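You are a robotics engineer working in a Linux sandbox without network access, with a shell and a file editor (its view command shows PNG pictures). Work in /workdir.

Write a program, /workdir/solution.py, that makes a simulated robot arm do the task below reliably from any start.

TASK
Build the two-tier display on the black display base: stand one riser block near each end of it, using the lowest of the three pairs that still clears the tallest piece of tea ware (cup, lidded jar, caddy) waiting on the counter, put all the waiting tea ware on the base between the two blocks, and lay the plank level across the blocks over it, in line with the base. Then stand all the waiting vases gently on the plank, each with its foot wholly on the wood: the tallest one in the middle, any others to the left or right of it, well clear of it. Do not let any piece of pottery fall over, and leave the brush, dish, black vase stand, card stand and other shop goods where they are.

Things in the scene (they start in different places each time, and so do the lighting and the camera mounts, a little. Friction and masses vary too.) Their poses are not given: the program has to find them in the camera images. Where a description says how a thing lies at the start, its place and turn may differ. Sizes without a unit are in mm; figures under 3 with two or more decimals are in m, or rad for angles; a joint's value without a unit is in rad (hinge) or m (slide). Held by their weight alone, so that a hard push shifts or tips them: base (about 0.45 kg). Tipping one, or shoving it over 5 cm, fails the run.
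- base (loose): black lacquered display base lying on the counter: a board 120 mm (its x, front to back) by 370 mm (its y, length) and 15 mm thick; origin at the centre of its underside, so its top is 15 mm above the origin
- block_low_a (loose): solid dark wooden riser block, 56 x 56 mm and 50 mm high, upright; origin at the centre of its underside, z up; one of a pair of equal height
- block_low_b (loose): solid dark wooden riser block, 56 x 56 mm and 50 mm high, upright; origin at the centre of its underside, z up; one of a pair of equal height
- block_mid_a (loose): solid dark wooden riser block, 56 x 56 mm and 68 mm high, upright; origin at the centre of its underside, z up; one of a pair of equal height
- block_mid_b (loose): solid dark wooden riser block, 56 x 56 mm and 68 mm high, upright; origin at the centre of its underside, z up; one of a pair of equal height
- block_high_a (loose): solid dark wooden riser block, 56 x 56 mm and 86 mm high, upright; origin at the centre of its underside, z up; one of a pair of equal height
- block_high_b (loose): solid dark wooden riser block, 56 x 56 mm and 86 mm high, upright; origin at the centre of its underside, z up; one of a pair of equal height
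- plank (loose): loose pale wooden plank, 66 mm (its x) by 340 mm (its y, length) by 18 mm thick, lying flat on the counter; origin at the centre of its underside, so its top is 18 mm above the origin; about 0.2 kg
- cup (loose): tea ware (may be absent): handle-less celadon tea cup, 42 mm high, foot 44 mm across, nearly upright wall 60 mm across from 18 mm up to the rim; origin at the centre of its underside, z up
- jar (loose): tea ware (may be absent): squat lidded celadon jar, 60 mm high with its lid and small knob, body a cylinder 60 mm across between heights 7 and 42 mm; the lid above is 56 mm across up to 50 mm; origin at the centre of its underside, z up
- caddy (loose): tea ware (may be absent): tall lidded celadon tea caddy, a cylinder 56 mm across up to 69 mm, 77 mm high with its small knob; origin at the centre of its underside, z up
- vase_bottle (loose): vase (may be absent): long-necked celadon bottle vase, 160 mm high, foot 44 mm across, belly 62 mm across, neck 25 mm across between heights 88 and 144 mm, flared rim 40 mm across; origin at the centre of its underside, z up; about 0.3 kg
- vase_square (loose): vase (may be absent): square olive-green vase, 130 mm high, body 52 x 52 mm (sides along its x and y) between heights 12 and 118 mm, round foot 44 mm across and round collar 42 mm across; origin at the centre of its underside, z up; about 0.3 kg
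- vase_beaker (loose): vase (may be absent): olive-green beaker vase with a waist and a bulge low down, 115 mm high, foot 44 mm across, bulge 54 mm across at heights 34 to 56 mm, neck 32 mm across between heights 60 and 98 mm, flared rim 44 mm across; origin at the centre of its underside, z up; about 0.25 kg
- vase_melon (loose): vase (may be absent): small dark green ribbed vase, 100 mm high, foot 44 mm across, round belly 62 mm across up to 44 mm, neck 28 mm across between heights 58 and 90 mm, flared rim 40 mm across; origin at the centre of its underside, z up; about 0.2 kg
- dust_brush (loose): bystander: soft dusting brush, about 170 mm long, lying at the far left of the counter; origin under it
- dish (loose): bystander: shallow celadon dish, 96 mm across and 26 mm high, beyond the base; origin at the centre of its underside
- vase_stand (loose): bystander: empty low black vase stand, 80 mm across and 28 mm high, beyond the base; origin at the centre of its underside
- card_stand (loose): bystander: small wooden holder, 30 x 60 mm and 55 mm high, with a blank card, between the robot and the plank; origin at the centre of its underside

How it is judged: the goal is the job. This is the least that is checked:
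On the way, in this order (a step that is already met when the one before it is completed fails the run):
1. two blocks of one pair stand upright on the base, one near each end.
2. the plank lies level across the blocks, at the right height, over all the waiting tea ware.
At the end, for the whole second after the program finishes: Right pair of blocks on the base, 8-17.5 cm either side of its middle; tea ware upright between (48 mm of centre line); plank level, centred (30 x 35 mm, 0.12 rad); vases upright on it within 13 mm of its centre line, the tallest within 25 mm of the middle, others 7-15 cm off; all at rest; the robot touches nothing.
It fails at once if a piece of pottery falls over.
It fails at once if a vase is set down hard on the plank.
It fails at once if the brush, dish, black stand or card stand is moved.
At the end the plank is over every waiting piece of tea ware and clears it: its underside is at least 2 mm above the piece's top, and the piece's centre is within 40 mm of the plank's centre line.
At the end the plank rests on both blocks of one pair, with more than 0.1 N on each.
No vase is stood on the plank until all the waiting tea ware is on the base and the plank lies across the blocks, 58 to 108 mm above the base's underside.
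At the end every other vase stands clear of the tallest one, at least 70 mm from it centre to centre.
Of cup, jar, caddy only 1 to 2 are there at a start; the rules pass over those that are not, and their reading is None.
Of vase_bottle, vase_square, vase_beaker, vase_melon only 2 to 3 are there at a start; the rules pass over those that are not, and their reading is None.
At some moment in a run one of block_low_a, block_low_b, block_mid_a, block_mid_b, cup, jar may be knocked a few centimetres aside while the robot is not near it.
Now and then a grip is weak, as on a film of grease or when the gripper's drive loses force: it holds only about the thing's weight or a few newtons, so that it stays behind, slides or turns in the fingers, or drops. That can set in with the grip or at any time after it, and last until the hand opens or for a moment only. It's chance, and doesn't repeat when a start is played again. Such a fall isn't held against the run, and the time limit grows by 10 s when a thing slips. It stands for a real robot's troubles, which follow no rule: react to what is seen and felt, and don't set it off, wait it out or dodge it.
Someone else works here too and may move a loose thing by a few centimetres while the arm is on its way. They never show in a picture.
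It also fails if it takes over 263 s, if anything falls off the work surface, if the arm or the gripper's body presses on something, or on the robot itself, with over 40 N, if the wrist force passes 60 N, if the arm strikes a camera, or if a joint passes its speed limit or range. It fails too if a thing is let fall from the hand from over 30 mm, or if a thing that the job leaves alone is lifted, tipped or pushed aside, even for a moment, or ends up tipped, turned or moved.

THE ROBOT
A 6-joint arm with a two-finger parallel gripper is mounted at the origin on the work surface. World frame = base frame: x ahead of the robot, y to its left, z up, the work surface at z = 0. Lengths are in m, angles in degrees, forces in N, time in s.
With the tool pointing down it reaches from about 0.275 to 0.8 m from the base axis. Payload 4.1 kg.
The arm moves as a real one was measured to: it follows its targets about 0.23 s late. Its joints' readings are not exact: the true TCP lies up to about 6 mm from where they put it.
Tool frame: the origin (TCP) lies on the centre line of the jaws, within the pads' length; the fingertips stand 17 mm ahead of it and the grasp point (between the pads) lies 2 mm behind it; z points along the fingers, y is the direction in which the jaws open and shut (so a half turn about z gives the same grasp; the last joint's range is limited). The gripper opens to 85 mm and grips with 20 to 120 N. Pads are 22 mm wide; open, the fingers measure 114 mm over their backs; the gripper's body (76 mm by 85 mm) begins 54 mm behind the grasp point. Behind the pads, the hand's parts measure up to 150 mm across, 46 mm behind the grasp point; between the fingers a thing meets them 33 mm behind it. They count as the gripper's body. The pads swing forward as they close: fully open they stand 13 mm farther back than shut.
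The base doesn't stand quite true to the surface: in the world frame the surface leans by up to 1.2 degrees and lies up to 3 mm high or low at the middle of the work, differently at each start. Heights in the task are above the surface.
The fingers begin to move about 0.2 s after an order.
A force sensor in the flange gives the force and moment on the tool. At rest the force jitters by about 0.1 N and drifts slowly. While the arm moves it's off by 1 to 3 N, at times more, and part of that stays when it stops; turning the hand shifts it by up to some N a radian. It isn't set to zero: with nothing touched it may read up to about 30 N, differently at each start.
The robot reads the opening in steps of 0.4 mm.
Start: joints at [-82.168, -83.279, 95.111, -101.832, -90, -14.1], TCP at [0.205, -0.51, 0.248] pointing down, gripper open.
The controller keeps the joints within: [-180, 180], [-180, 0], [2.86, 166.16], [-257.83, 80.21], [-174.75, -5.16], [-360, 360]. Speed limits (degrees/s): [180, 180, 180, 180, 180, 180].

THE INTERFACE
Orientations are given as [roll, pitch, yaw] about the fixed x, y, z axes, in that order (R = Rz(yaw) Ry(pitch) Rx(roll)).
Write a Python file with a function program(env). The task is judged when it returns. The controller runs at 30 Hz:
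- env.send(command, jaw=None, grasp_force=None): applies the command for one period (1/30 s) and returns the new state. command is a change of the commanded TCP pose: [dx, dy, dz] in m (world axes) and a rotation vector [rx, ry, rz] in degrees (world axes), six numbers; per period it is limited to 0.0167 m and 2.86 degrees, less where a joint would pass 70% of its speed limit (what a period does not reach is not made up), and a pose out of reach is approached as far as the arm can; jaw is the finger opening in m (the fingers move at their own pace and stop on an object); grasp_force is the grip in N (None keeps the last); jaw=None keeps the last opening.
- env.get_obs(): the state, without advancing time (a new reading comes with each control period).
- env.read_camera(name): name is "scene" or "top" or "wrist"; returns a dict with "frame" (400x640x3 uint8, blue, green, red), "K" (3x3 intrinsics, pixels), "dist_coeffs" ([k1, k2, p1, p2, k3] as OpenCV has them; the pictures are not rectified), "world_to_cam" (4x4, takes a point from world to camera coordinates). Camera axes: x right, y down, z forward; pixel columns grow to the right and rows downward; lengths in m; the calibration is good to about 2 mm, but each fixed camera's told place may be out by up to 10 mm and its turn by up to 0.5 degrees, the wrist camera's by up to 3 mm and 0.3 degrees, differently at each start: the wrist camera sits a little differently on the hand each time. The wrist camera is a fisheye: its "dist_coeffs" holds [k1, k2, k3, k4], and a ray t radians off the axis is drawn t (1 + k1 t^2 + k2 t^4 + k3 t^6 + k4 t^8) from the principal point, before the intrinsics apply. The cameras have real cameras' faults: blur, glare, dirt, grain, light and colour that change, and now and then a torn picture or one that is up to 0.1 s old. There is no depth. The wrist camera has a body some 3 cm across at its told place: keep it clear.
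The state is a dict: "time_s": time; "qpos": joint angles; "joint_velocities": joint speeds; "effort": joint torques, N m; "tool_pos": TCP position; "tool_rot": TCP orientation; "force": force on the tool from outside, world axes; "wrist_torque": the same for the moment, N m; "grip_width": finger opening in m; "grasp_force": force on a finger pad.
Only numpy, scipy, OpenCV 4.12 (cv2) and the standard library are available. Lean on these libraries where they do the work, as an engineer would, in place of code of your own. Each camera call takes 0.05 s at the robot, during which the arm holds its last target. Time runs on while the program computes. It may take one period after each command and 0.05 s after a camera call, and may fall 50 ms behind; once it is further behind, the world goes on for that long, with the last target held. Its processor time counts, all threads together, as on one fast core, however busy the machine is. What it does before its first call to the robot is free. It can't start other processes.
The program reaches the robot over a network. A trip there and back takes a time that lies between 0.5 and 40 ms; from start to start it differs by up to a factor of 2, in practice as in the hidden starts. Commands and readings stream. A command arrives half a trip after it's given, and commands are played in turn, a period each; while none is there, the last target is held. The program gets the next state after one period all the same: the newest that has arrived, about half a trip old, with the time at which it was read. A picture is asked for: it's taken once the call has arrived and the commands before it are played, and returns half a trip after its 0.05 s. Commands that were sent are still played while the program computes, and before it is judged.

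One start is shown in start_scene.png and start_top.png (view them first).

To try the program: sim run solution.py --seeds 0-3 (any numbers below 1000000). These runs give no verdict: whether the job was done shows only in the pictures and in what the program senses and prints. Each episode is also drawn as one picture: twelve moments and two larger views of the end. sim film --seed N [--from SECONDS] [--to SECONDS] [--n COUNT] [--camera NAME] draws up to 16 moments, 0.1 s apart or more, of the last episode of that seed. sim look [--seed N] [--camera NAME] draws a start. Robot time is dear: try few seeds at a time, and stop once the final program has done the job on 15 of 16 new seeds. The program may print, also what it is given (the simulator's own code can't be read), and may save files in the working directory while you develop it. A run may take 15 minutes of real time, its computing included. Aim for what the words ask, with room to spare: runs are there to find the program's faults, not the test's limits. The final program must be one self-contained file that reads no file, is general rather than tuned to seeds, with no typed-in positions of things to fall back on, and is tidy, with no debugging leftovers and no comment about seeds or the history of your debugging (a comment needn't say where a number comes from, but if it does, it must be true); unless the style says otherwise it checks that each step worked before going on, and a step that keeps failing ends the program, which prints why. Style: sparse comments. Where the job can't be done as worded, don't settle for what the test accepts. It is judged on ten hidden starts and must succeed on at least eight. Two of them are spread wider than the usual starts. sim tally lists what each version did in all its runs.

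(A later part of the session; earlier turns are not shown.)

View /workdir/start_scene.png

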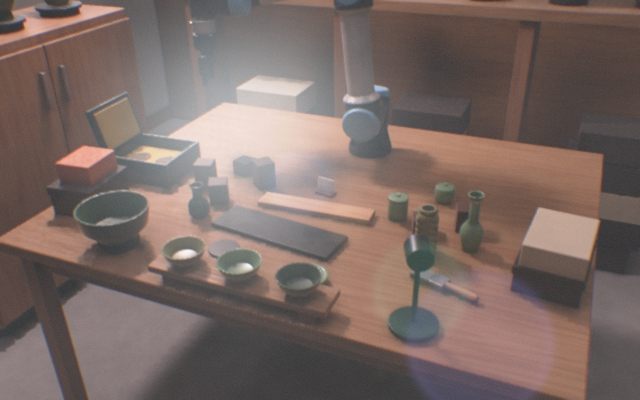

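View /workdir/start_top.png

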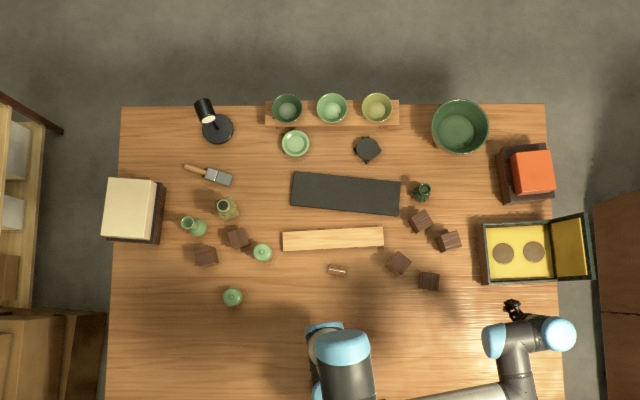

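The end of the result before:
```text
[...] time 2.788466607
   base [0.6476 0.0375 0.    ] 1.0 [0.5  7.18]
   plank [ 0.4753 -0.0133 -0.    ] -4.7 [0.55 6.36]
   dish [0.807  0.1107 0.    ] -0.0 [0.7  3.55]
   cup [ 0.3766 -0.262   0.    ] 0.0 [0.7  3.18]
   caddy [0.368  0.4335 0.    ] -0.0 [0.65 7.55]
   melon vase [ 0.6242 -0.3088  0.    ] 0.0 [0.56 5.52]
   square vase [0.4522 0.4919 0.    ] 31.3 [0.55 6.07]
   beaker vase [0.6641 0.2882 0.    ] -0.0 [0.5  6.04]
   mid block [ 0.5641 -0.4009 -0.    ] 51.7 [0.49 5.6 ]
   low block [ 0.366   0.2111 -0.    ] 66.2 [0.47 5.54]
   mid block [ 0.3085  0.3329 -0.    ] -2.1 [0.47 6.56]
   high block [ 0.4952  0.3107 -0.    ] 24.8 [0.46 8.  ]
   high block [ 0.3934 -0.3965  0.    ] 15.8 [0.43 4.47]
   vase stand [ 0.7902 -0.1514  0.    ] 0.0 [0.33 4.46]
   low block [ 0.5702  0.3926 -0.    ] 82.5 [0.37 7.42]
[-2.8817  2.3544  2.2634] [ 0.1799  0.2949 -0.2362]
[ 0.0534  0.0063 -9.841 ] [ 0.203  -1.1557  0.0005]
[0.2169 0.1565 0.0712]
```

```bash
cd /workdir; sim run dev/rec.py --seeds 0-1 | cut -c1-260
```

```text
seed 0: ran (123.37 s, 4.11 s of it while the program computed)
  peaks (forces smoothed over 0.04 s; joint_speed as a share of its limit): {'wrist_N': 18.31, 'joint_speed': 0.55}; upsets: ['block_low_b knocked at 46.3 s']
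  printed:
       fits [('jar', [0.31, -0.37], 0.65), ('bottle vase', [0.6, -0.33], 0.58), ('caddy', [0.47, -0.59], 0.27), ('dish', [0.81, 0.11], 0.68), ('melon vase', [0.36, -0.67], 0.25), ('melon vase', [0.59, 0.27], 0.46), ('beaker vase', [0.47, 0.53], 0.43)]
       fits [('mid block', [0.42, 0.45], 0.45), ('low block', [0.54, 0.4], 0.44), ('high block', [0.42, 0.26], 0.41), ('mid block', [0.34, 0.31], 0.4), ('high block', [0.43, -0.31], 0.4), ('low block', [0.46, -0.4], 0.42), ('mid block', [0.52, 0.57], 0.2), ('l
      18.1 s  found base, plank, dish, jar, bottle vase, melon vase, beaker vase, vase stand, mid block, low block, low block, high block, high block, mid block
        base [ 0.652  0.011 -0.   ] 6.4 0.47
        plank [0.46  0.019 0.   ] -3.8 0.51
        dish [0.812 0.113 0.   ] -0.0 0.68
        jar [ 0.309 -0.365  0.   ] -0.0 0.65
        bottle vase [ 0.603 -0.329  0.   ] 0.0 0.59
        melon vase [0.589 0.275 0.   ] 0.0 0.4
        beaker vase [0.467 0.527 0.   ] 0.0 0.43
        vase stand [ 0.795 -0.135  0.   ] 0.0 0.46
        mid block [0.419 0.451 0.   ] 37.3 0.48
        low block [ 0.54  0.4  -0.  ] 60.5 0.45
        low block [ 0.465 -0.4   -0.   ] 50.4 0.42
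        high block [ 0.421  0.262 -0.   ] 84.3 0.41
        high block [ 0.432 -0.31  -0.   ] 31.2 0.4
        mid block [ 0.337  0.306 -0.   ] 56.9 0.42
        [-1.8  3.4  0.4] [ 0.    0.16 -0.39]
        [-0.   0.   3.3] [ 0.33 -0.15 -0.  ]
      18.1 s  fetching the mid block
       grasp [146.9     0.078   0.052   0.   ] room 0.028 fingers 0.053 goods 0.017
       resync [-0.001 -0.001  0.005] 0.005951646833558046
          track mid block: 0.38 0.38/0.42 d=[ 1.  -0.1 -0. ] 0.4
       grasp [147.291   0.078   0.052   0.   ] room 0.027 fingers 0.054 goods 0.018
       closed 0.0553 force 53.5 dF [ 0.213 -1.133  3.703]
      23.5 s  the mid block slipped out of the fingers
       resync [-0.    -0.     0.009] 0.00011003524782031073
          track mid block: 0.40 0.40/0.42 d=[-2.5 -3.5 -0. ] -0.5
          track high block: 0.42 0.42/0.41 d=[ 2.4 -0.9 -0. ] -2.3
       off [-281.8  454.2  -15. ] -39.6
      25.8 s  fetching the mid block
       grasp [146.812   0.078   0.052   0.   ] room 0.030 fingers 0.052 goods 0.019
          track mid block: 0.41 0.41/0.42 d=[ 0.3  0.3 -0. ] -0.4
       grasp [146.455   0.078   0.052   0.   ] room 0.030 fingers 0.052 goods 0.019
       closed 0.0553 force 53.2 dF [0.677 0.436 5.814]
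          track base: 0.48 0.48/0.47 d=[-1.3 -0.2 -0. ] -0.0
          track plank: 0.36 0.36/0.51 d=[-0.2  1.2  0. ] -0.3
       carried: width 0.0553 force 53.0
       touch at -1.3 mm, push 8.7
       then -1.2 mm, push 4.0
          track mid block: 0.41 0.41/0.42 d=[0.7 1.2 0. ] 0.9
          track base: 0.49 0.49/0.47 d=[-0.4  2.5 -0. ] -0.0
       off [ 1.  -1.5  0. ] 0.9
      38.4 s  fetching the mid block
       grasp [37.304  0.078  0.052  0.   ] room 0.025 fingers 0.119 goods 0.058
          track mid block: 0.48 0.48/0.48 d=[-0.6 -0.8 -0. ] 0.3
          track beaker vase: 0.53 0.53/0.43 d=[-0.8 -1.   0. ] -0.0
          track low block: 0.45 0.45/0.45 d=[ 1.1 -1.2 -0. ] -1.4
       grasp [37.576  0.078  0.052  0.   ] room 0.025 fingers 0.121 goods 0.059
       closed 0.0553 force 53.2 dF [ 0.527 -0.351  3.162]
          track base: 0.43 0.43/0.47 d=[ 0.2 -0.4 -0. ] -0.1
       carried: width 0.0553 force 53.0
       touch at -1.5 mm, push 6.8
       then -1.4 mm, push 3.3
          track mid block: 0.44 0.44/0.48 d=[0.6 0.3 0. ] 0.6
          track base: 0.47 0.47/0.47 d=[-0.4  0.1 -0. ] -0.1
          track melon vase: 0.48 0.48/0.40 d=[-1.5  4.  -0. ] -0.0
       off [0.9 0.1 0. ] 0.7
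      52.3 s  fetching the jar
       grasp [96.302  0.082  0.033  0.   ] room 0.033 fingers 0.127 goods 0.098
          track jar: 0.65 0.65/0.65 d=[ 1.4  1.  -0. ] 0.0
          track high block: 0.42 0.42/0.40 d=[-2.1  0.8 -0. ] 0.4
       grasp [96.302  0.082  0.033  0.   ] room 0.030 fingers 0.128 goods 0.099
       grasp [96.302  0.082  0.033  0.   ] room 0.030 fingers 0.128 goods 0.099
          track jar: 0.65 0.65/0.65 d=[ 0.2  0.1 -0. ] -0.0
          track high block: 0.40 0.40/0.40 d=[ 0.1  0.3 -0. ] -0.2
       grasp [96.302  0.082  0.033  0.   ] room 0.030 fingers 0.128 goods 0.099
       closed 0.0585 force 52.0 dF [0.815 0.667 6.918]
          track base: 0.50 0.50/0.47 d=[ 0.6 -0.7 -0. ] 0.2
          track plank: 0.42 0.42/0.51 d=[-0.7  1.3  0. ] 0.0
          track mid block: 0.35 0.35/0.48 d=[-0.2  1.9 -0. ] 0.3
       carried: width 0.0585 force 53.8
       touch at 2.8 mm, push 6.9
       then 2.8 mm, push 3.6
          track jar: 0.69 0.69/0.65 d=[ 0.8 -0.8  0. ] 0.0
          track base: 0.51 0.51/0.47 d=[-0.3  0.  -0. ] -0.2
          track mid block: 0.36 0.36/0.48 d=[-0.1  0.1  0. ] 0.0
       off [ 1. -1.  0.] -6.1
      67.0 s  fetching the plank
       grasp [85.987  0.08   0.015  0.002] room 1.000 fingers 0.105 goods 0.088
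          track plank: 0.64 0.64/0.51 d=[ 1.  -1.1 -0. ] 0.2
          track base: 0.45 0.45/0.47 d=[ 1.7 -0.8 -0. ] -0.8
          track jar: 0.66 0.66/0.65 d=[ 3.7 -0.2  0. ] 0.0
       grasp [86.202  0.08   0.015  0.002] room 1.000 fingers 0.104 goods 0.088
       closed 0.0640 force 84.1 dF [ 0.106  3.082 16.393]
          track base: 0.33 0.33/0.47 d=[-1.   0.8 -0. ] 0.9
       carried: width 0.0640 force 88.2
       touch at 1.7 mm, push 6.1
       then 1.7 mm, push 3.5
          track plank: 0.67 0.67/0.51 d=[ 0.  -0.1  0. ] -0.0
          track base: 0.47 0.47/0.47 d=[-0.6 -0.2 -0. ] -0.1
       off [0.7 0.  0. ] 0.0
      78.7 s  fetching the bottle vase
       grasp [96.442  0.062  0.148  0.   ] room 0.099 fingers 0.144 goods 0.144
          track bottle vase: 0.62 0.62/0.59 d=[-0.9  1.7 -0. ] -0.0
          track low block: 0.08 0.43/0.42 d=[-68.9  11.7   0. ] -1.8
      80.5 s  the low block is 70 mm from where it was expected
       grasp [96.442  0.062  0.148  0.   ] room 0.099 fingers 0.146 goods 0.146
       closed 0.0344 force 49.5 dF [0.104 0.793 3.732]
          track plank: 0.65 0.65/0.51 d=[ 0.  -0.3  0. ] 0.1
          track base: 0.46 0.46/0.47 d=[-0.3 -0.5  0. ] -0.2
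       carried: width 0.0344 force 50.0
       touch at 1.6 mm, push 8.2
       then 1.6 mm, push 5.6
          track bottle vase: 0.57 0.57/0.59 d=[ 0.3 -0.7 -0. ] 0.0
          track base: 0.47 0.47/0.47 d=[-0.1  0.1  0. ] 0.1
          track plank: 0.65 0.65/0.51 d=[-0.3 -0.6  0. ] -0.1
       off [ 0.5 -0.2 -0. ] -6.2
      90.9 s  fetching the melon vase
       grasp [96.508  0.062  0.088  0.   ] room 0.076 fingers 0.086 goods 0.070
          track melon vase: 0.60 0.60/0.40 d=[ 1.4 -3.4 -0. ] 0.0
          track base: 0.38 0.38/0.47 d=[ 0.7 -1.3 -0. ] 0.2
          track low block: 0.36 0.36/0.45 d=[-1.9  1.5  0. ] 2.2
       grasp [96.508  0.062  0.088  0.   ] room 0.074 fingers 0.088 goods 0.072
       grasp [96.508  0.062  0.088  0.   ] room 0.074 fingers 0.088 goods 0.072
          track melon vase: 0.57 0.57/0.40 d=[-0.   0.2 -0. ] -0.0
          track low block: 0.39 0.39/0.45 d=[-0.8  1.9 -0. ] -1.4
       grasp [96.508  0.062  0.088  0.   ] room 0.074 fingers 0.088 goods 0.072
       closed 0.0344 force 49.4 dF [-1.267  0.926  3.029]
          track plank: 0.59 0.59/0.51 d=[-0.3  0.4  0. ] 0.0
          track base: 0.47 0.47/0.47 d=[-0.9  0.1  0. ] -0.1
          track bottle vase: 0.49 0.49/0.59 d=[ 0.2  0.2 -0. ] 0.0
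       carried: width 0.0344 force 49.9
       touch at -1.9 mm, push 6.8
       then -1.8 mm, push 4.6
          track melon vase: 0.48 0.48/0.40 d=[ 0.3  1.6 -0. ] 0.0
          track base: 0.47 0.47/0.47 d=[ 0.2  0.6 -0. ] -0.0
          track plank: 0.56 0.56/0.51 d=[ 0.4 -0.   0. ] -0.0
          track bottle vase: 0.47 0.47/0.59 d=[-0.2  1.3 -0. ] 0.0
       off [ 0.2  1.7 -0. ] -6.5
     106.4 s  fetching the beaker vase
       grasp [96.393  0.066  0.103  0.   ] room 0.089 fingers 0.026 goods 0.024
          track beaker vase: 0.64 0.64/0.43 d=[-0.8 -2.4  0. ] 0.0
          track low block: 0.44 0.44/0.45 d=[ 1.3 -3.2 -0. ] -1.2
       grasp [96.393  0.066  0.103  0.   ] room 0.090 fingers 0.028 goods 0.026
       grasp [96.393  0.066  0.103  0.   ] room 0.090 fingers 0.028 goods 0.026
          track beaker vase: 0.61 0.61/0.43 d=[ 0.5 -0.7  0. ] 0.0
          track low block: 0.41 0.41/0.45 d=[ 1.2 -1.4 -0. ] 0.1
       grasp [96.393  0.066  0.103  0.   ] room 0.091 fingers 0.028 goods 0.027
       closed 0.0395 force 50.3 dF [0.116 0.676 3.386]
          track plank: 0.64 0.64/0.51 d=[0.4 0.8 0. ] 0.2
          track base: 0.54 0.54/0.47 d=[ 0.2  1.3 -0. ] -0.0
       carried: width 0.0395 force 50.6
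       touch at -2.9 mm, push 5.9
       then -2.9 mm, push 4.2
          track beaker vase: 0.52 0.52/0.43 d=[ 0.7  1.9 -0. ] 0.0
          track base: 0.51 0.51/0.47 d=[-0.1 -0.1 -0. ] -0.1
       off [ 0.9  1.8 -0. ] -6.1
     122.0 s  the display is complete
    saved 1
seed 1: ran (103.58 s, 3.59 s of it while the program computed)
  peaks (forces smoothed over 0.04 s; joint_speed as a share of its limit): {'wrist_N': 15.49, 'joint_speed': 0.55}; upsets: ['block_mid_a knocked at 38.7 s']
  printed:
       fits [('cup', [0.37, 0.23], 0.52), ('dish', [0.81, 0.09], 0.72), ('bottle vase', [0.39, 0.47], 0.56), ('melon vase', [0.61, -0.3], 0.53), ('jar', [0.36, -0.66], 0.27), ('caddy', [0.47, -0.59], 0.26)]
       fits [('high block', [0.42, 0.14], 0.46), ('low block', [0.42, 0.33], 0.42), ('mid block', [0.53, 0.42], 0.41), ('mid block', [0.49, 0.62], 0.32), ('mid block', [0.41, -0.32], 0.42), ('high block', [0.52, -0.36], 0.4), ('low block', [0.51, -0.22], 0.36)
      17.9 s  found base, plank, dish, bottle vase, melon vase, cup, vase stand, high block, mid block, low block, mid block, high block, low block
        base [ 0.659 -0.054 -0.   ] -0.5 0.5
        plank [0.504 0.043 0.   ] -5.6 0.58
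        dish [0.807 0.089 0.   ] 0.0 0.72
        bottle vase [0.394 0.469 0.   ] -0.0 0.6
        melon vase [ 0.607 -0.3    0.   ] 0.0 0.52
        cup [0.366 0.234 0.   ] 0.0 0.63
        vase stand [ 0.786 -0.085 -0.   ] -0.0 0.47
        high block [ 0.415  0.142 -0.   ] 6.5 0.45
        mid block [ 0.411 -0.317 -0.   ] 74.5 0.43
        low block [ 0.416  0.326 -0.   ] 33.3 0.42
        mid block [ 0.528  0.417 -0.   ] 34.2 0.41
        high block [ 0.516 -0.358 -0.   ] 69.6 0.4
        low block [ 0.511 -0.221 -0.   ] 82.2 0.36
        [-4.6  2.7 -0.4] [-0.04  0.25 -0.35]
        [0. 0. 7.] [-0.2   0.69 -0.  ]
      17.9 s  fetching the low block
       grasp [82.165  0.078  0.034  0.   ] room 0.033 fingers 0.263 goods 0.235
       resync [0.003 0.001 0.001] 0.011383608330105162
          track low block: 0.38 0.38/0.36 d=[-0.2  1.2 -0. ] -0.7
          track base: 0.47 0.47/0.50 d=[-2.3  1.8 -0. ] 0.3
       grasp [81.473  0.078  0.034  0.   ] room 0.032 fingers 0.264 goods 0.236
       grasp [81.473  0.078  0.034  0.   ] room 0.032 fingers 0.264 goods 0.236
          track low block: 0.40 0.40/0.36 d=[ 0.1  0.6 -0. ] -0.1
          track base: 0.44 0.44/0.50 d=[-0.1  0.5 -0. ] -0.1
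       grasp [81.408  0.078  0.034  0.   ] room 0.031 fingers 0.264 goods 0.237
       closed 0.0553 force 53.4 dF [ 0.367 -0.408  3.786]
          track base: 0.45 0.45/0.50 d=[ 0.5 -0.  -0. ] 0.0
       carried: width 0.0553 force 53.0
       touch at 0.7 mm, push 7.4
       then 0.8 mm, push 2.1
          track low block: 0.39 0.39/0.36 d=[ 0.3 -0.8  0. ] 0.2
          track base: 0.48 0.48/0.50 d=[-0.1 -0.4 -0. ] -0.2
       off [ 0.8 -0.4  0. ] 0.4
      30.6 s  fetching the low block
       grasp [123.268   0.078   0.034   0.   ] room 0.024 fingers 0.213 goods 0.200
          track low block: 0.43 0.43/0.42 d=[-0.3  0.8  0. ] 0.1
          track bottle vase: 0.59 0.59/0.60 d=[0.4 5.  0. ] 0.0
          track mid block: 0.44 0.44/0.41 d=[ 0.9  1.8 -0. ] -0.2
       grasp [123.36    0.078   0.034   0.   ] room 0.025 fingers 0.213 goods 0.199
       grasp [123.36    0.078   0.034   0.   ] room 0.025 fingers 0.213 goods 0.199
          track low block: 0.44 0.44/0.42 d=[ 0.1  0.  -0. ] 0.1
          track mid block: 0.44 0.44/0.41 d=[ 0.4  0.4 -0. ] 0.0
       grasp [123.446   0.078   0.034   0.   ] room 0.025 fingers 0.213 goods 0.199
       closed 0.0553 force 53.3 dF [0.33 0.15 4.47]
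          track base: 0.46 0.46/0.50 d=[ 0.1  0.2 -0. ] -0.0
       carried: width 0.0553 force 53.0
       touch at -0.4 mm, push 9.5
       then -0.3 mm, push 3.2
          track low block: 0.40 0.40/0.42 d=[0.3 0.5 0. ] 1.2
          track base: 0.48 0.48/0.50 d=[-0.3  0.  -0. ] -0.0
          track plank: 0.58 0.58/0.58 d=[-1.7  2.6  0. ] -0.1
       off [0.5 0.5 0. ] 1.2
      44.0 s  fetching the cup
       grasp [89.522  0.082  0.026  0.   ] room 0.026 fingers 0.337 goods 0.279
          track cup: 0.69 0.69/0.63 d=[ 0.5 -0.1  0. ] -0.0
          track high block: 0.46 0.46/0.45 d=[ 0.2 -0.7 -0. ] -2.3
       grasp [89.522  0.082  0.026  0.   ] room 0.026 fingers 0.337 goods 0.279
       grasp [89.522  0.082  0.026  0.   ] room 0.026 fingers 0.337 goods 0.279
          track cup: 0.67 0.67/0.63 d=[0.3 0.1 0. ] -0.0
       grasp [89.522  0.082  0.026  0.   ] room 0.026 fingers 0.337 goods 0.279
       closed 0.0589 force 52.1 dF [-0.664  0.896  7.496]
          track base: 0.49 0.49/0.50 d=[ 0.4 -0.  -0. ] 0.1
          track plank: 0.56 0.56/0.58 d=[ 0.1 -2.1  0. ] 0.0
          track low block: 0.44 0.44/0.42 d=[0.8 1.  0. ] -0.1
       carried: width 0.0589 force 53.7
       touch at 0.1 mm, push 6.9
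       then 0.2 mm, push 2.9
          track cup: 0.68 0.68/0.63 d=[0.5 0.3 0. ] 0.0
          track base: 0.50 0.50/0.50 d=[-0.3  0.  -0. ] -0.2
          track low block: 0.40 0.40/0.42 d=[-0.3  0.4  0. ] -0.0
       off [0.8 0.3 0. ] 0.6
      57.6 s  fetching the plank
       grasp [84.249  0.08   0.015  0.002] room 0.035 fingers 0.404 goods 0.376
          track plank: 0.72 0.72/0.58 d=[1.5 1.4 0. ] 0.2
          track base: 0.48 0.48/0.50 d=[ 2.  -0.3 -0. ] 0.3
          track high block: 0.33 0.33/0.45 d=[-0.9  1.2 -0. ] -2.0
          track low block: 0.40 0.40/0.42 d=[ 1.6 -2.5 -0. ] -1.3
       grasp [84.416  0.08   0.015  0.002] room 0.036 fingers 0.402 goods 0.374
       closed 0.0644 force 85.7 dF [ 0.272  2.263 13.393]
          track base: 0.31 0.31/0.50 d=[-1.4 -0.1  0. ] -0.3
       carried: width 0.0640 force 88.1
       touch at 1.1 mm, push 7.5
       then 1.1 mm, push 3.3
          track plank: 0.76 0.76/0.58 d=[-0.2 -0.5  0. ] -0.0
          track base: 0.46 0.46/0.50 d=[-0.7 -0.5 -0. ] -0.1
       off [0.5 0.  0. ] 0.1
      69.1 s  fetching the bottle vase
       grasp [89.507  0.062  0.148  0.   ] room 0.089 fingers 0.102 goods 0.102
          track bottle vase: 0.67 0.67/0.60 d=[-0.6 -7.4 -0. ] -0.0
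          track mid block: 0.19 0.36/0.41 d=[-41.   57.4   0. ] 1.9
      71.6 s  the mid block is 70 mm from where it was expected
       grasp [89.507  0.062  0.148  0.   ] room 0.065 fingers 0.109 goods 0.109
       closed 0.0348 force 49.4 dF [-0.374  0.362  2.898]
          track plank: 0.75 0.75/0.58 d=[ 0.  -0.3  0. ] 0.1
          track base: 0.48 0.48/0.50 d=[ 0.1 -0.1 -0. ] -0.0
       carried: width 0.0348 force 50.0
       touch at -1.7 mm, push 6.0
       then -1.7 mm, push 4.9
          track bottle vase: 0.65 0.65/0.60 d=[ 0.2  2.2 -0. ] 0.0
          track base: 0.51 0.51/0.50 d=[-0.1  0.1 -0. ] 0.1
          track plank: 0.73 0.73/0.58 d=[-0.4 -0.9  0. ] -0.1
       off [ 0.5  3.1 -0. ] 0.5
      83.1 s  fetching the melon vase
       grasp [89.538  0.062  0.088  0.   ] room 0.031 fingers 0.148 goods 0.132
          track melon vase: 0.55 0.55/0.52 d=[-1.3  2.1 -0. ] 0.0
          track base: 0.40 0.40/0.50 d=[ 0.5 -0.8  0. ] 0.0
          track plank: 0.65 0.65/0.58 d=[-0.7 -0.6  0. ] 0.3
          track high block: 0.41 0.41/0.40 d=[-0.3  0.2 -0. ] 1.5
       grasp [89.538  0.062  0.088  0.   ] room 0.032 fingers 0.150 goods 0.135
       grasp [89.538  0.062  0.088  0.   ] room 0.032 fingers 0.150 goods 0.135
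          track melon vase: 0.54 0.54/0.52 d=[ 0.5  0.1 -0. ] 0.0
          track base: 0.40 0.40/0.50 d=[-0.2  1.5 -0. ] 0.2
       grasp [89.538  0.062  0.088  0.   ] room 0.032 fingers 0.150 goods 0.134
       closed 0.0344 force 49.4 dF [0.547 1.436 3.626]
      89.1 s  the melon vase slipped out of the fingers
       resync [-0.     0.     0.005] 0.00019903777974707835
          track melon vase: 0.54 0.54/0.52 d=[-0.  -0.2 -0. ] -0.0
          track base: 0.39 0.39/0.50 d=[ 0.1 -0.6 -0. ] -0.1
          track high block: 0.41 0.41/0.40 d=[ 0.2  0.2 -0. ] 0.2
       off [ -48.9 -139.1  -83. ] 0.4
      91.4 s  fetching the melon vase
       grasp [89.538  0.062  0.088  0.   ] room 0.032 fingers 0.150 goods 0.134
          track melon vase: 0.53 0.53/0.52 d=[ 0.1  0.4 -0. ] -0.0
          track base: 0.40 0.40/0.50 d=[-0.   0.8 -0. ] 0.2
       grasp [89.538  0.062  0.088  0.   ] room 0.032 fingers 0.150 goods 0.134
       closed 0.0344 force 49.4 dF [-0.127  1.318  3.077]
          track plank: 0.75 0.75/0.58 d=[ 0.7 -0.   0. ] -0.1
          track base: 0.51 0.51/0.50 d=[ 0.1 -1.4 -0. ] -0.4
          track bottle vase: 0.61 0.61/0.60 d=[0.2 3.  0. ] 0.0
       carried: width 0.0344 force 49.9
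       touch at 0.3 mm, push 7.2
       then 0.3 mm, push 5.2
          track melon vase: 0.52 0.52/0.52 d=[ 0.3 -0.3 -0. ] 0.0
          track base: 0.51 0.51/0.50 d=[-0.2  1.  -0. ] 0.1
          track plank: 0.71 0.71/0.58 d=[-0.1  0.6  0. ] -0.1
          track bottle vase: 0.63 0.63/0.60 d=[-0.1 -0.4  0. ] 0.0
       off [ 0.6 -0.9 -0. ] 0.6
     102.2 s  the display is complete
    saved 0
seed 0 drawn, picture: /workdir/pics/film_9_0.png
seed 1 drawn, picture: /workdir/pics/film_9_1.png
2 run
```

View /workdir/pics/film_9_0.png

```bash
cd /workdir; python3 - <<'E'
import pickle,numpy as np,cv2
np.set_printoptions(precision=4,suppress=True,linewidth=200)
D=pickle.load(open('dev/data/r1.pkl','rb'))
S=D['shots'][9:]
I=[cv2.putText(s['frame'].copy(),f"{s['obs']['time_s']:.1f}",(5,20),0,.7,(255,255,255),2) for s in S]
I=[I[i] for i in (0,1,3,4,6,10,12,13,14,15,16,17,18,19,20)]
cv2.imwrite('m.png',np.vstack([np.hstack(I[i:i+3]) for i in range(0,15,3)]))
for o in D['states']:
    if 22.3<o['time_s']<24.2 or 69.5<o['time_s']<72: print(round(o['time_s'],2),o['tool_pos'][2].round(4),round(o['grip_width'],4),round(o['grasp_force'],1),o['force'].round(1))
L=np.array(D['log']);print(np.round(L[:60]*[1,1000,1],1).T)
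E
```

View /workdir/m.png

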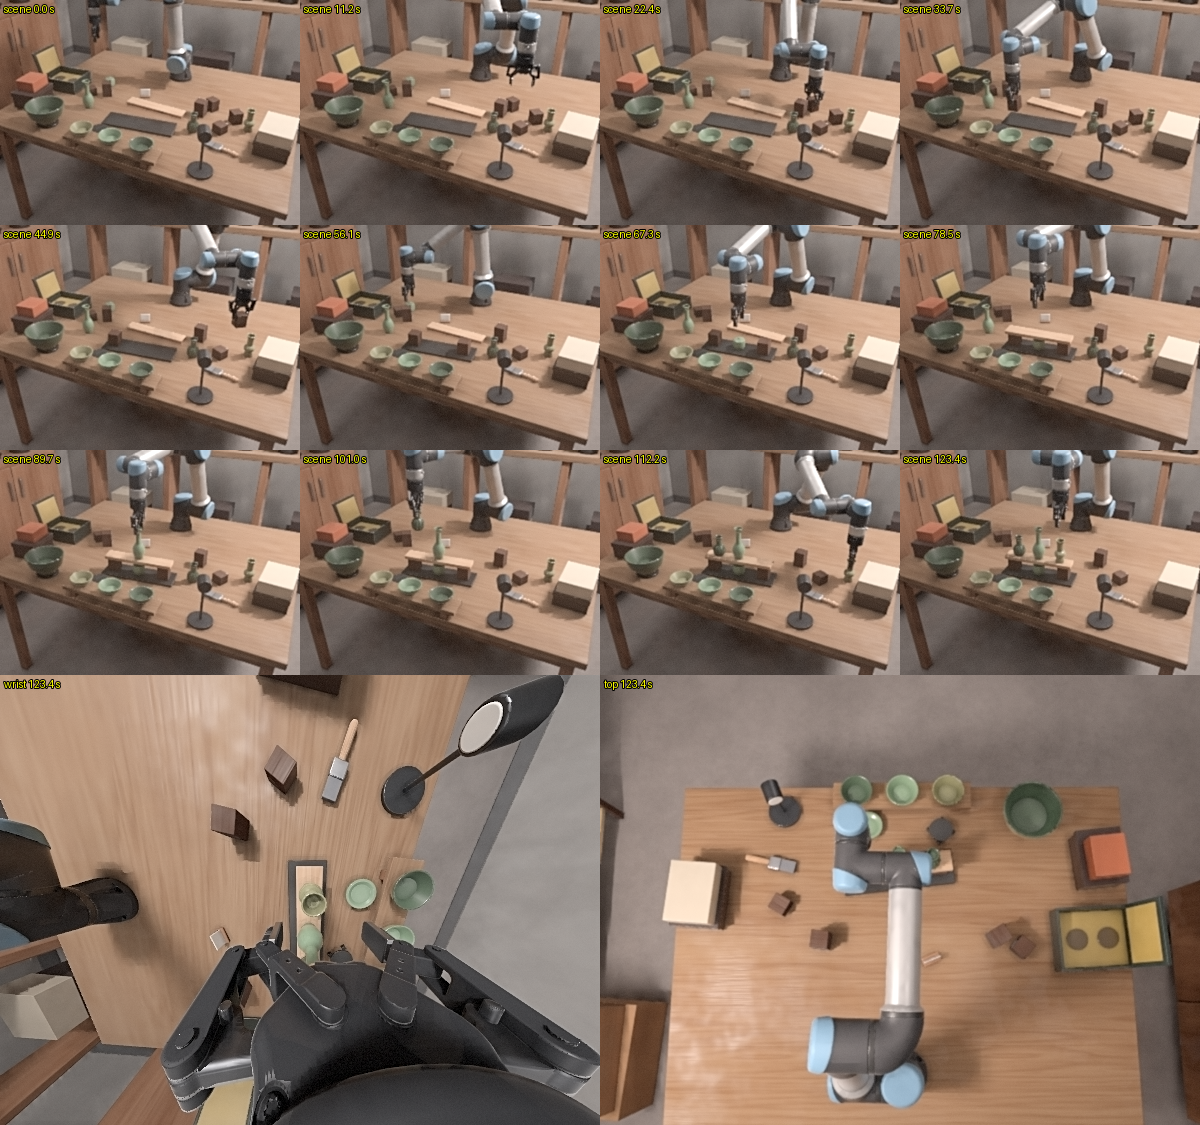

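```text
22.33 0.0583 0.0553 53.3 [  5.5 -15.4  -5.9]
22.37 0.0583 0.0553 53.3 [  5.6 -15.2  -5.8]
22.4 0.0583 0.0553 53.3 [  5.5 -15.4  -6. ]
22.43 0.0583 0.0553 53.5 [  6.4 -13.9  -7.7]
22.47 0.0582 0.0553 53.7 [  5.7 -15.   -6.9]
22.5 0.0582 0.0557 39.3 [  6.5 -14.2  -9.8]
22.53 0.0582 0.0557 12.5 [  6.2 -14.6 -10.3]
22.57 0.0583 0.0561 5.8 [  6.  -14.9 -10.9]
22.6 0.0587 0.0561 4.6 [  5.5 -14.5 -11. ]
22.63 0.0595 0.0561 4.3 [  5.5 -15.1 -11.4]
22.67 0.0608 0.0561 4.1 [  5.9 -15.  -11.3]
22.7 0.0626 0.0561 3.9 [  6.  -14.7 -11.1]
22.73 0.0646 0.0561 3.6 [  5.3 -15.  -10.4]
22.77 0.0669 0.0561 3.3 [  5.2 -15.4 -10.2]
22.8 0.0693 0.0561 3.0 [  5.5 -14.8 -11.2]
22.83 0.0717 0.0561 2.8 [  5.9 -14.8 -11. ]
22.87 0.0742 0.0561 2.5 [  6.2 -14.3 -11. ]
22.9 0.0767 0.0561 3.5 [  5.5 -14.9 -10.6]
22.93 0.0792 0.0561 3.9 [  4.9 -14.3 -10.7]
22.97 0.0815 0.0557 4.1 [  4.7 -15.8 -10.7]
23.0 0.0836 0.0557 4.1 [  4.8 -15.7 -10.1]
23.03 0.0853 0.0557 4.2 [  5.  -15.5 -10.2]
23.07 0.0865 0.0557 4.2 [  5.  -15.6  -9.8]
23.1 0.0872 0.0557 4.2 [  5.5 -15.  -10.3]
23.13 0.0876 0.0557 4.2 [  6.1 -14.8 -10.5]
23.17 0.0879 0.0557 4.2 [  5.9 -14.6 -11.1]
23.2 0.0881 0.0557 4.2 [  5.4 -14.5 -11.1]
23.23 0.0886 0.0557 4.2 [  5.7 -14.4 -11.1]
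23.27 0.0894 0.0557 4.1 [  5.5 -14.7 -11.7]
23.3 0.0909 0.0533 0.1 [  6.1 -14.8 -10.8]
23.33 0.0933 0.0482 0.0 [  5.8 -14.8 -11.4]
23.37 0.0967 0.0431 0.0 [  5.9 -14.5 -11.2]
23.4 0.1011 0.0379 0.0 [  5.8 -15.  -11.4]
23.43 0.1064 0.0328 0.0 [  5.5 -14.7 -10.6]
23.47 0.1126 0.0273 0.0 [  5.4 -16.2 -11.4]
23.5 0.1194 0.0221 0.0 [  5.3 -13.9 -11.8]
23.53 0.1265 0.0166 0.0 [  6.1 -13.9 -10.2]
23.57 0.1324 0.0111 0.0 [  6.8 -15.1  -8.5]
23.6 0.1365 0.0059 0.0 [  6.5 -15.   -9.2]
23.63 0.1393 0.0012 0.0 [  6.  -14.8  -9.7]
23.67 0.1413 0.0 0.0 [  4.6 -14.9 -10.1]
23.7 0.1427 0.0 0.0 [  4.9 -15.   -9.7]
23.73 0.1438 0.0 0.0 [  5.6 -15.3 -10.1]
23.77 0.1445 0.0 0.0 [  5.6 -14.7 -10.1]
23.8 0.1451 0.0 0.0 [  6.  -14.9 -10.5]
23.83 0.1455 0.0 0.0 [  6.1 -15.  -10.6]
23.87 0.1458 0.0 0.0 [  5.6 -14.9 -10.6]
23.9 0.146 0.0 0.0 [  5.9 -14.9 -10.7]
23.93 0.1462 0.0 0.0 [  6.  -14.9 -10.9]
23.97 0.1463 0.0 0.0 [  5.7 -14.9 -10.9]
24.0 0.1464 0.0 0.0 [  5.5 -15.  -10.9]
24.03 0.1465 0.0 0.0 [  5.7 -15.1 -11.1]
24.07 0.1466 0.0 0.0 [  5.7 -14.8 -11.2]
24.1 0.1469 0.0 0.0 [  5.9 -14.9 -11.3]
24.13 0.1476 0.0 0.0 [  6.  -14.9 -11.5]
24.17 0.1489 0.0 0.0 [  5.6 -15.  -11.4]
69.53 0.05 0.0802 0.0 [ -5.8 -14.1 -10.8]
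69.57 0.0492 0.0802 0.0 [ -5.8 -13.9 -10.6]
69.6 0.0488 0.0802 0.0 [ -5.3 -13.6 -10.3]
69.63 0.0485 0.0802 0.0 [ -5.6 -14.1 -10. ]
69.67 0.0483 0.0802 0.0 [ -5.4 -13.8  -9.7]
69.7 0.0478 0.0802 0.0 [ -5.1 -14.1  -9.3]
69.73 0.0469 0.0802 0.0 [ -5.4 -14.2  -9.5]
69.77 0.0455 0.0802 0.0 [ -5.5 -13.4  -9.2]
69.8 0.0436 0.0802 0.0 [ -5.4 -13.8  -9.7]
69.83 0.0415 0.0802 0.0 [ -5.4 -14.2  -9.6]
69.87 0.0391 0.0802 0.0 [ -4.9 -14.   -9.6]
69.9 0.0365 0.0802 0.0 [ -4.6 -13.8  -8.8]
69.93 0.034 0.0802 0.0 [ -5.6 -13.1  -9.5]
69.97 0.0314 0.0802 0.0 [ -5.2 -13.4  -9.7]
70.0 0.0287 0.0802 0.0 [ -5.  -13.  -10.1]
70.03 0.0263 0.0802 0.0 [ -5.  -13.2 -10.6]
70.07 0.0241 0.0802 0.0 [ -4.8 -13.7 -11.1]
70.1 0.0224 0.0802 0.0 [ -4.9 -13.6 -10.8]
70.13 0.0211 0.0802 0.0 [ -4.9 -13.6 -11.1]
70.17 0.0204 0.0802 0.0 [ -5.3 -13.8 -10.2]
70.2 0.0199 0.0802 0.0 [ -5.4 -14.4 -10.2]
70.23 0.0197 0.0802 0.0 [ -5.6 -14.6  -9.9]
70.27 0.0196 0.0802 0.0 [ -5.6 -14.6  -9.8]
70.3 0.0195 0.0802 0.0 [ -5.7 -14.4  -9.9]
70.33 0.0195 0.0802 0.0 [ -5.8 -14.4  -9.8]
70.37 0.0195 0.0802 0.0 [ -5.7 -14.3  -9.7]
70.4 0.0195 0.0802 0.0 [ -5.7 -14.3  -9.7]
70.43 0.0195 0.0802 0.0 [ -5.7 -14.3  -9.9]
70.47 0.0195 0.0802 0.0 [ -5.6 -14.1  -9.6]
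70.5 0.0196 0.0786 0.0 [ -5.8 -14.2  -9.7]
70.53 0.0196 0.077 0.0 [ -5.5 -13.8  -9.9]
70.57 0.0196 0.0754 0.0 [ -5.7 -14.   -9.8]
70.6 0.0196 0.0735 0.0 [ -5.5 -14.1  -9.7]
70.63 0.0196 0.0719 0.0 [ -5.7 -14.   -9.9]
70.67 0.0196 0.0703 0.0 [ -5.7 -14.3  -9.7]
70.7 0.0196 0.0687 0.0 [ -5.6 -14.1  -9.6]
70.73 0.0196 0.0672 0.0 [ -5.5 -14.1  -9.7]
70.77 0.0197 0.0656 15.3 [ -6.6 -14.4  -2.8]
70.8 0.02 0.0648 58.6 [-10.9 -13.    6.4]
70.83 0.0202 0.064 84.3 [ -9.7 -13.2   6.2]
70.87 0.0202 0.064 84.1 [ -8.6 -13.7   5.7]
70.9 0.0202 0.064 84.1 [ -8.7 -13.7   5.9]
70.93 0.0202 0.064 84.1 [ -8.8 -13.8   5.6]
70.97 0.0202 0.064 84.1 [ -8.8 -14.    5.8]
71.0 0.0202 0.064 84.1 [ -8.7 -13.8   5.4]
71.03 0.0202 0.064 84.3 [ -7.3 -14.1   2.5]
71.07 0.0203 0.064 86.6 [ -4.1 -14.5  -6.4]
71.1 0.0205 0.064 88.2 [ -5.7 -13.9 -13.3]
71.13 0.0211 0.064 88.2 [ -6.2 -13.9 -13.8]
71.17 0.0223 0.064 88.2 [ -6.  -13.7 -13.5]
71.2 0.024 0.064 88.2 [ -5.5 -13.8 -14.3]
71.23 0.0261 0.064 88.2 [ -5.8 -13.8 -13.1]
71.27 0.0283 0.064 88.2 [ -5.9 -13.8 -13. ]
71.3 0.0307 0.064 88.2 [ -5.2 -14.  -13.7]
71.33 0.0332 0.064 88.2 [ -5.4 -12.8 -13.2]
71.37 0.0357 0.064 88.2 [ -5.8 -12.9 -13. ]
71.4 0.0382 0.064 88.2 [ -5.2 -13.4 -12.5]
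71.43 0.0406 0.064 88.2 [ -4.8 -13.7 -13. ]
71.47 0.043 0.064 88.2 [ -5.  -13.4 -12.5]
71.5 0.0451 0.064 88.2 [ -5.4 -13.8 -11.8]
71.53 0.0468 0.064 88.2 [ -5.3 -13.8 -11.9]
71.57 0.0479 0.064 88.2 [ -5.3 -13.9 -12.5]
71.6 0.0487 0.064 88.2 [ -5.8 -13.8 -12.2]
71.63 0.0491 0.064 88.2 [ -5.6 -13.7 -12.7]
71.67 0.0493 0.064 88.2 [ -5.5 -13.8 -13.2]
71.7 0.0496 0.064 88.2 [ -5.5 -14.  -13.3]
71.73 0.05 0.064 88.2 [ -5.5 -13.9 -13.2]
71.77 0.0508 0.064 88.2 [ -5.4 -14.1 -13.7]
71.8 0.0523 0.064 88.2 [ -6.2 -14.1 -14.2]
71.83 0.0546 0.064 88.2 [ -5.5 -13.9 -15. ]
71.87 0.0578 0.064 88.2 [ -5.6 -14.6 -13.9]
71.9 0.0621 0.064 88.2 [ -6.  -14.8 -13.5]
71.93 0.0674 0.064 88.2 [ -6.  -14.  -14.2]
71.97 0.0734 0.064 88.2 [ -5.8 -14.1 -13.8]
[[34.3 34.3 34.3 34.4 34.4 34.4 34.5 34.5 34.5 34.6 34.6 34.6 34.7 34.7 34.7 34.8 34.8 34.8 34.9 34.9 34.9 35.  35.  35.  35.1 35.1 35.1 35.2 35.2 35.2 35.3 35.3 35.3 35.4 35.4 35.4 35.5 35.5 35.5
  35.6 35.6 35.6 35.7 35.7 35.7 35.8 35.8 35.8 35.9 35.9 35.9 36.  36.  36.  48.1 48.2 48.2 48.2 48.3 48.3]
 [27.7 27.8 27.7 27.5 27.2 26.8 26.3 25.7 24.9 24.2 23.4 22.5 21.7 20.8 20.  19.  18.2 17.3 16.3 15.4 14.5 13.6 12.6 11.7 10.9 10.   9.2  8.5  7.8  7.2  6.6  6.   5.5  5.1  4.6  4.2  3.9  3.5  3.2
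   2.8  2.5  2.2  1.9  1.6  1.3  1.   0.6  0.3  0.  -0.3 -0.6 -0.9 -1.2 -1.3 27.7 27.7 27.7 27.5 27.2 26.8]
 [-0.1  0.   0.1  0.2  0.   0.   0.2  0.6  0.6  0.2 -0.   0.2  0.5  0.2  0.5  0.2  0.1 -0.2  0.1 -0.2 -0.7 -0.4 -0.7 -0.3 -0.5 -0.4 -0.5 -0.2 -0.1  0.3 -0.   0.5  0.4 -0.3 -0.3 -0.3 -0.2  0.1  0.
  -0.  -0.1 -0.1 -0.1 -0.1 -0.3 -0.2 -0.   0.  -0.1  0.1  0.3  0.4  3.3  8.7 -0.1  0.   0.2  0.2  0.2  0.3]]
```

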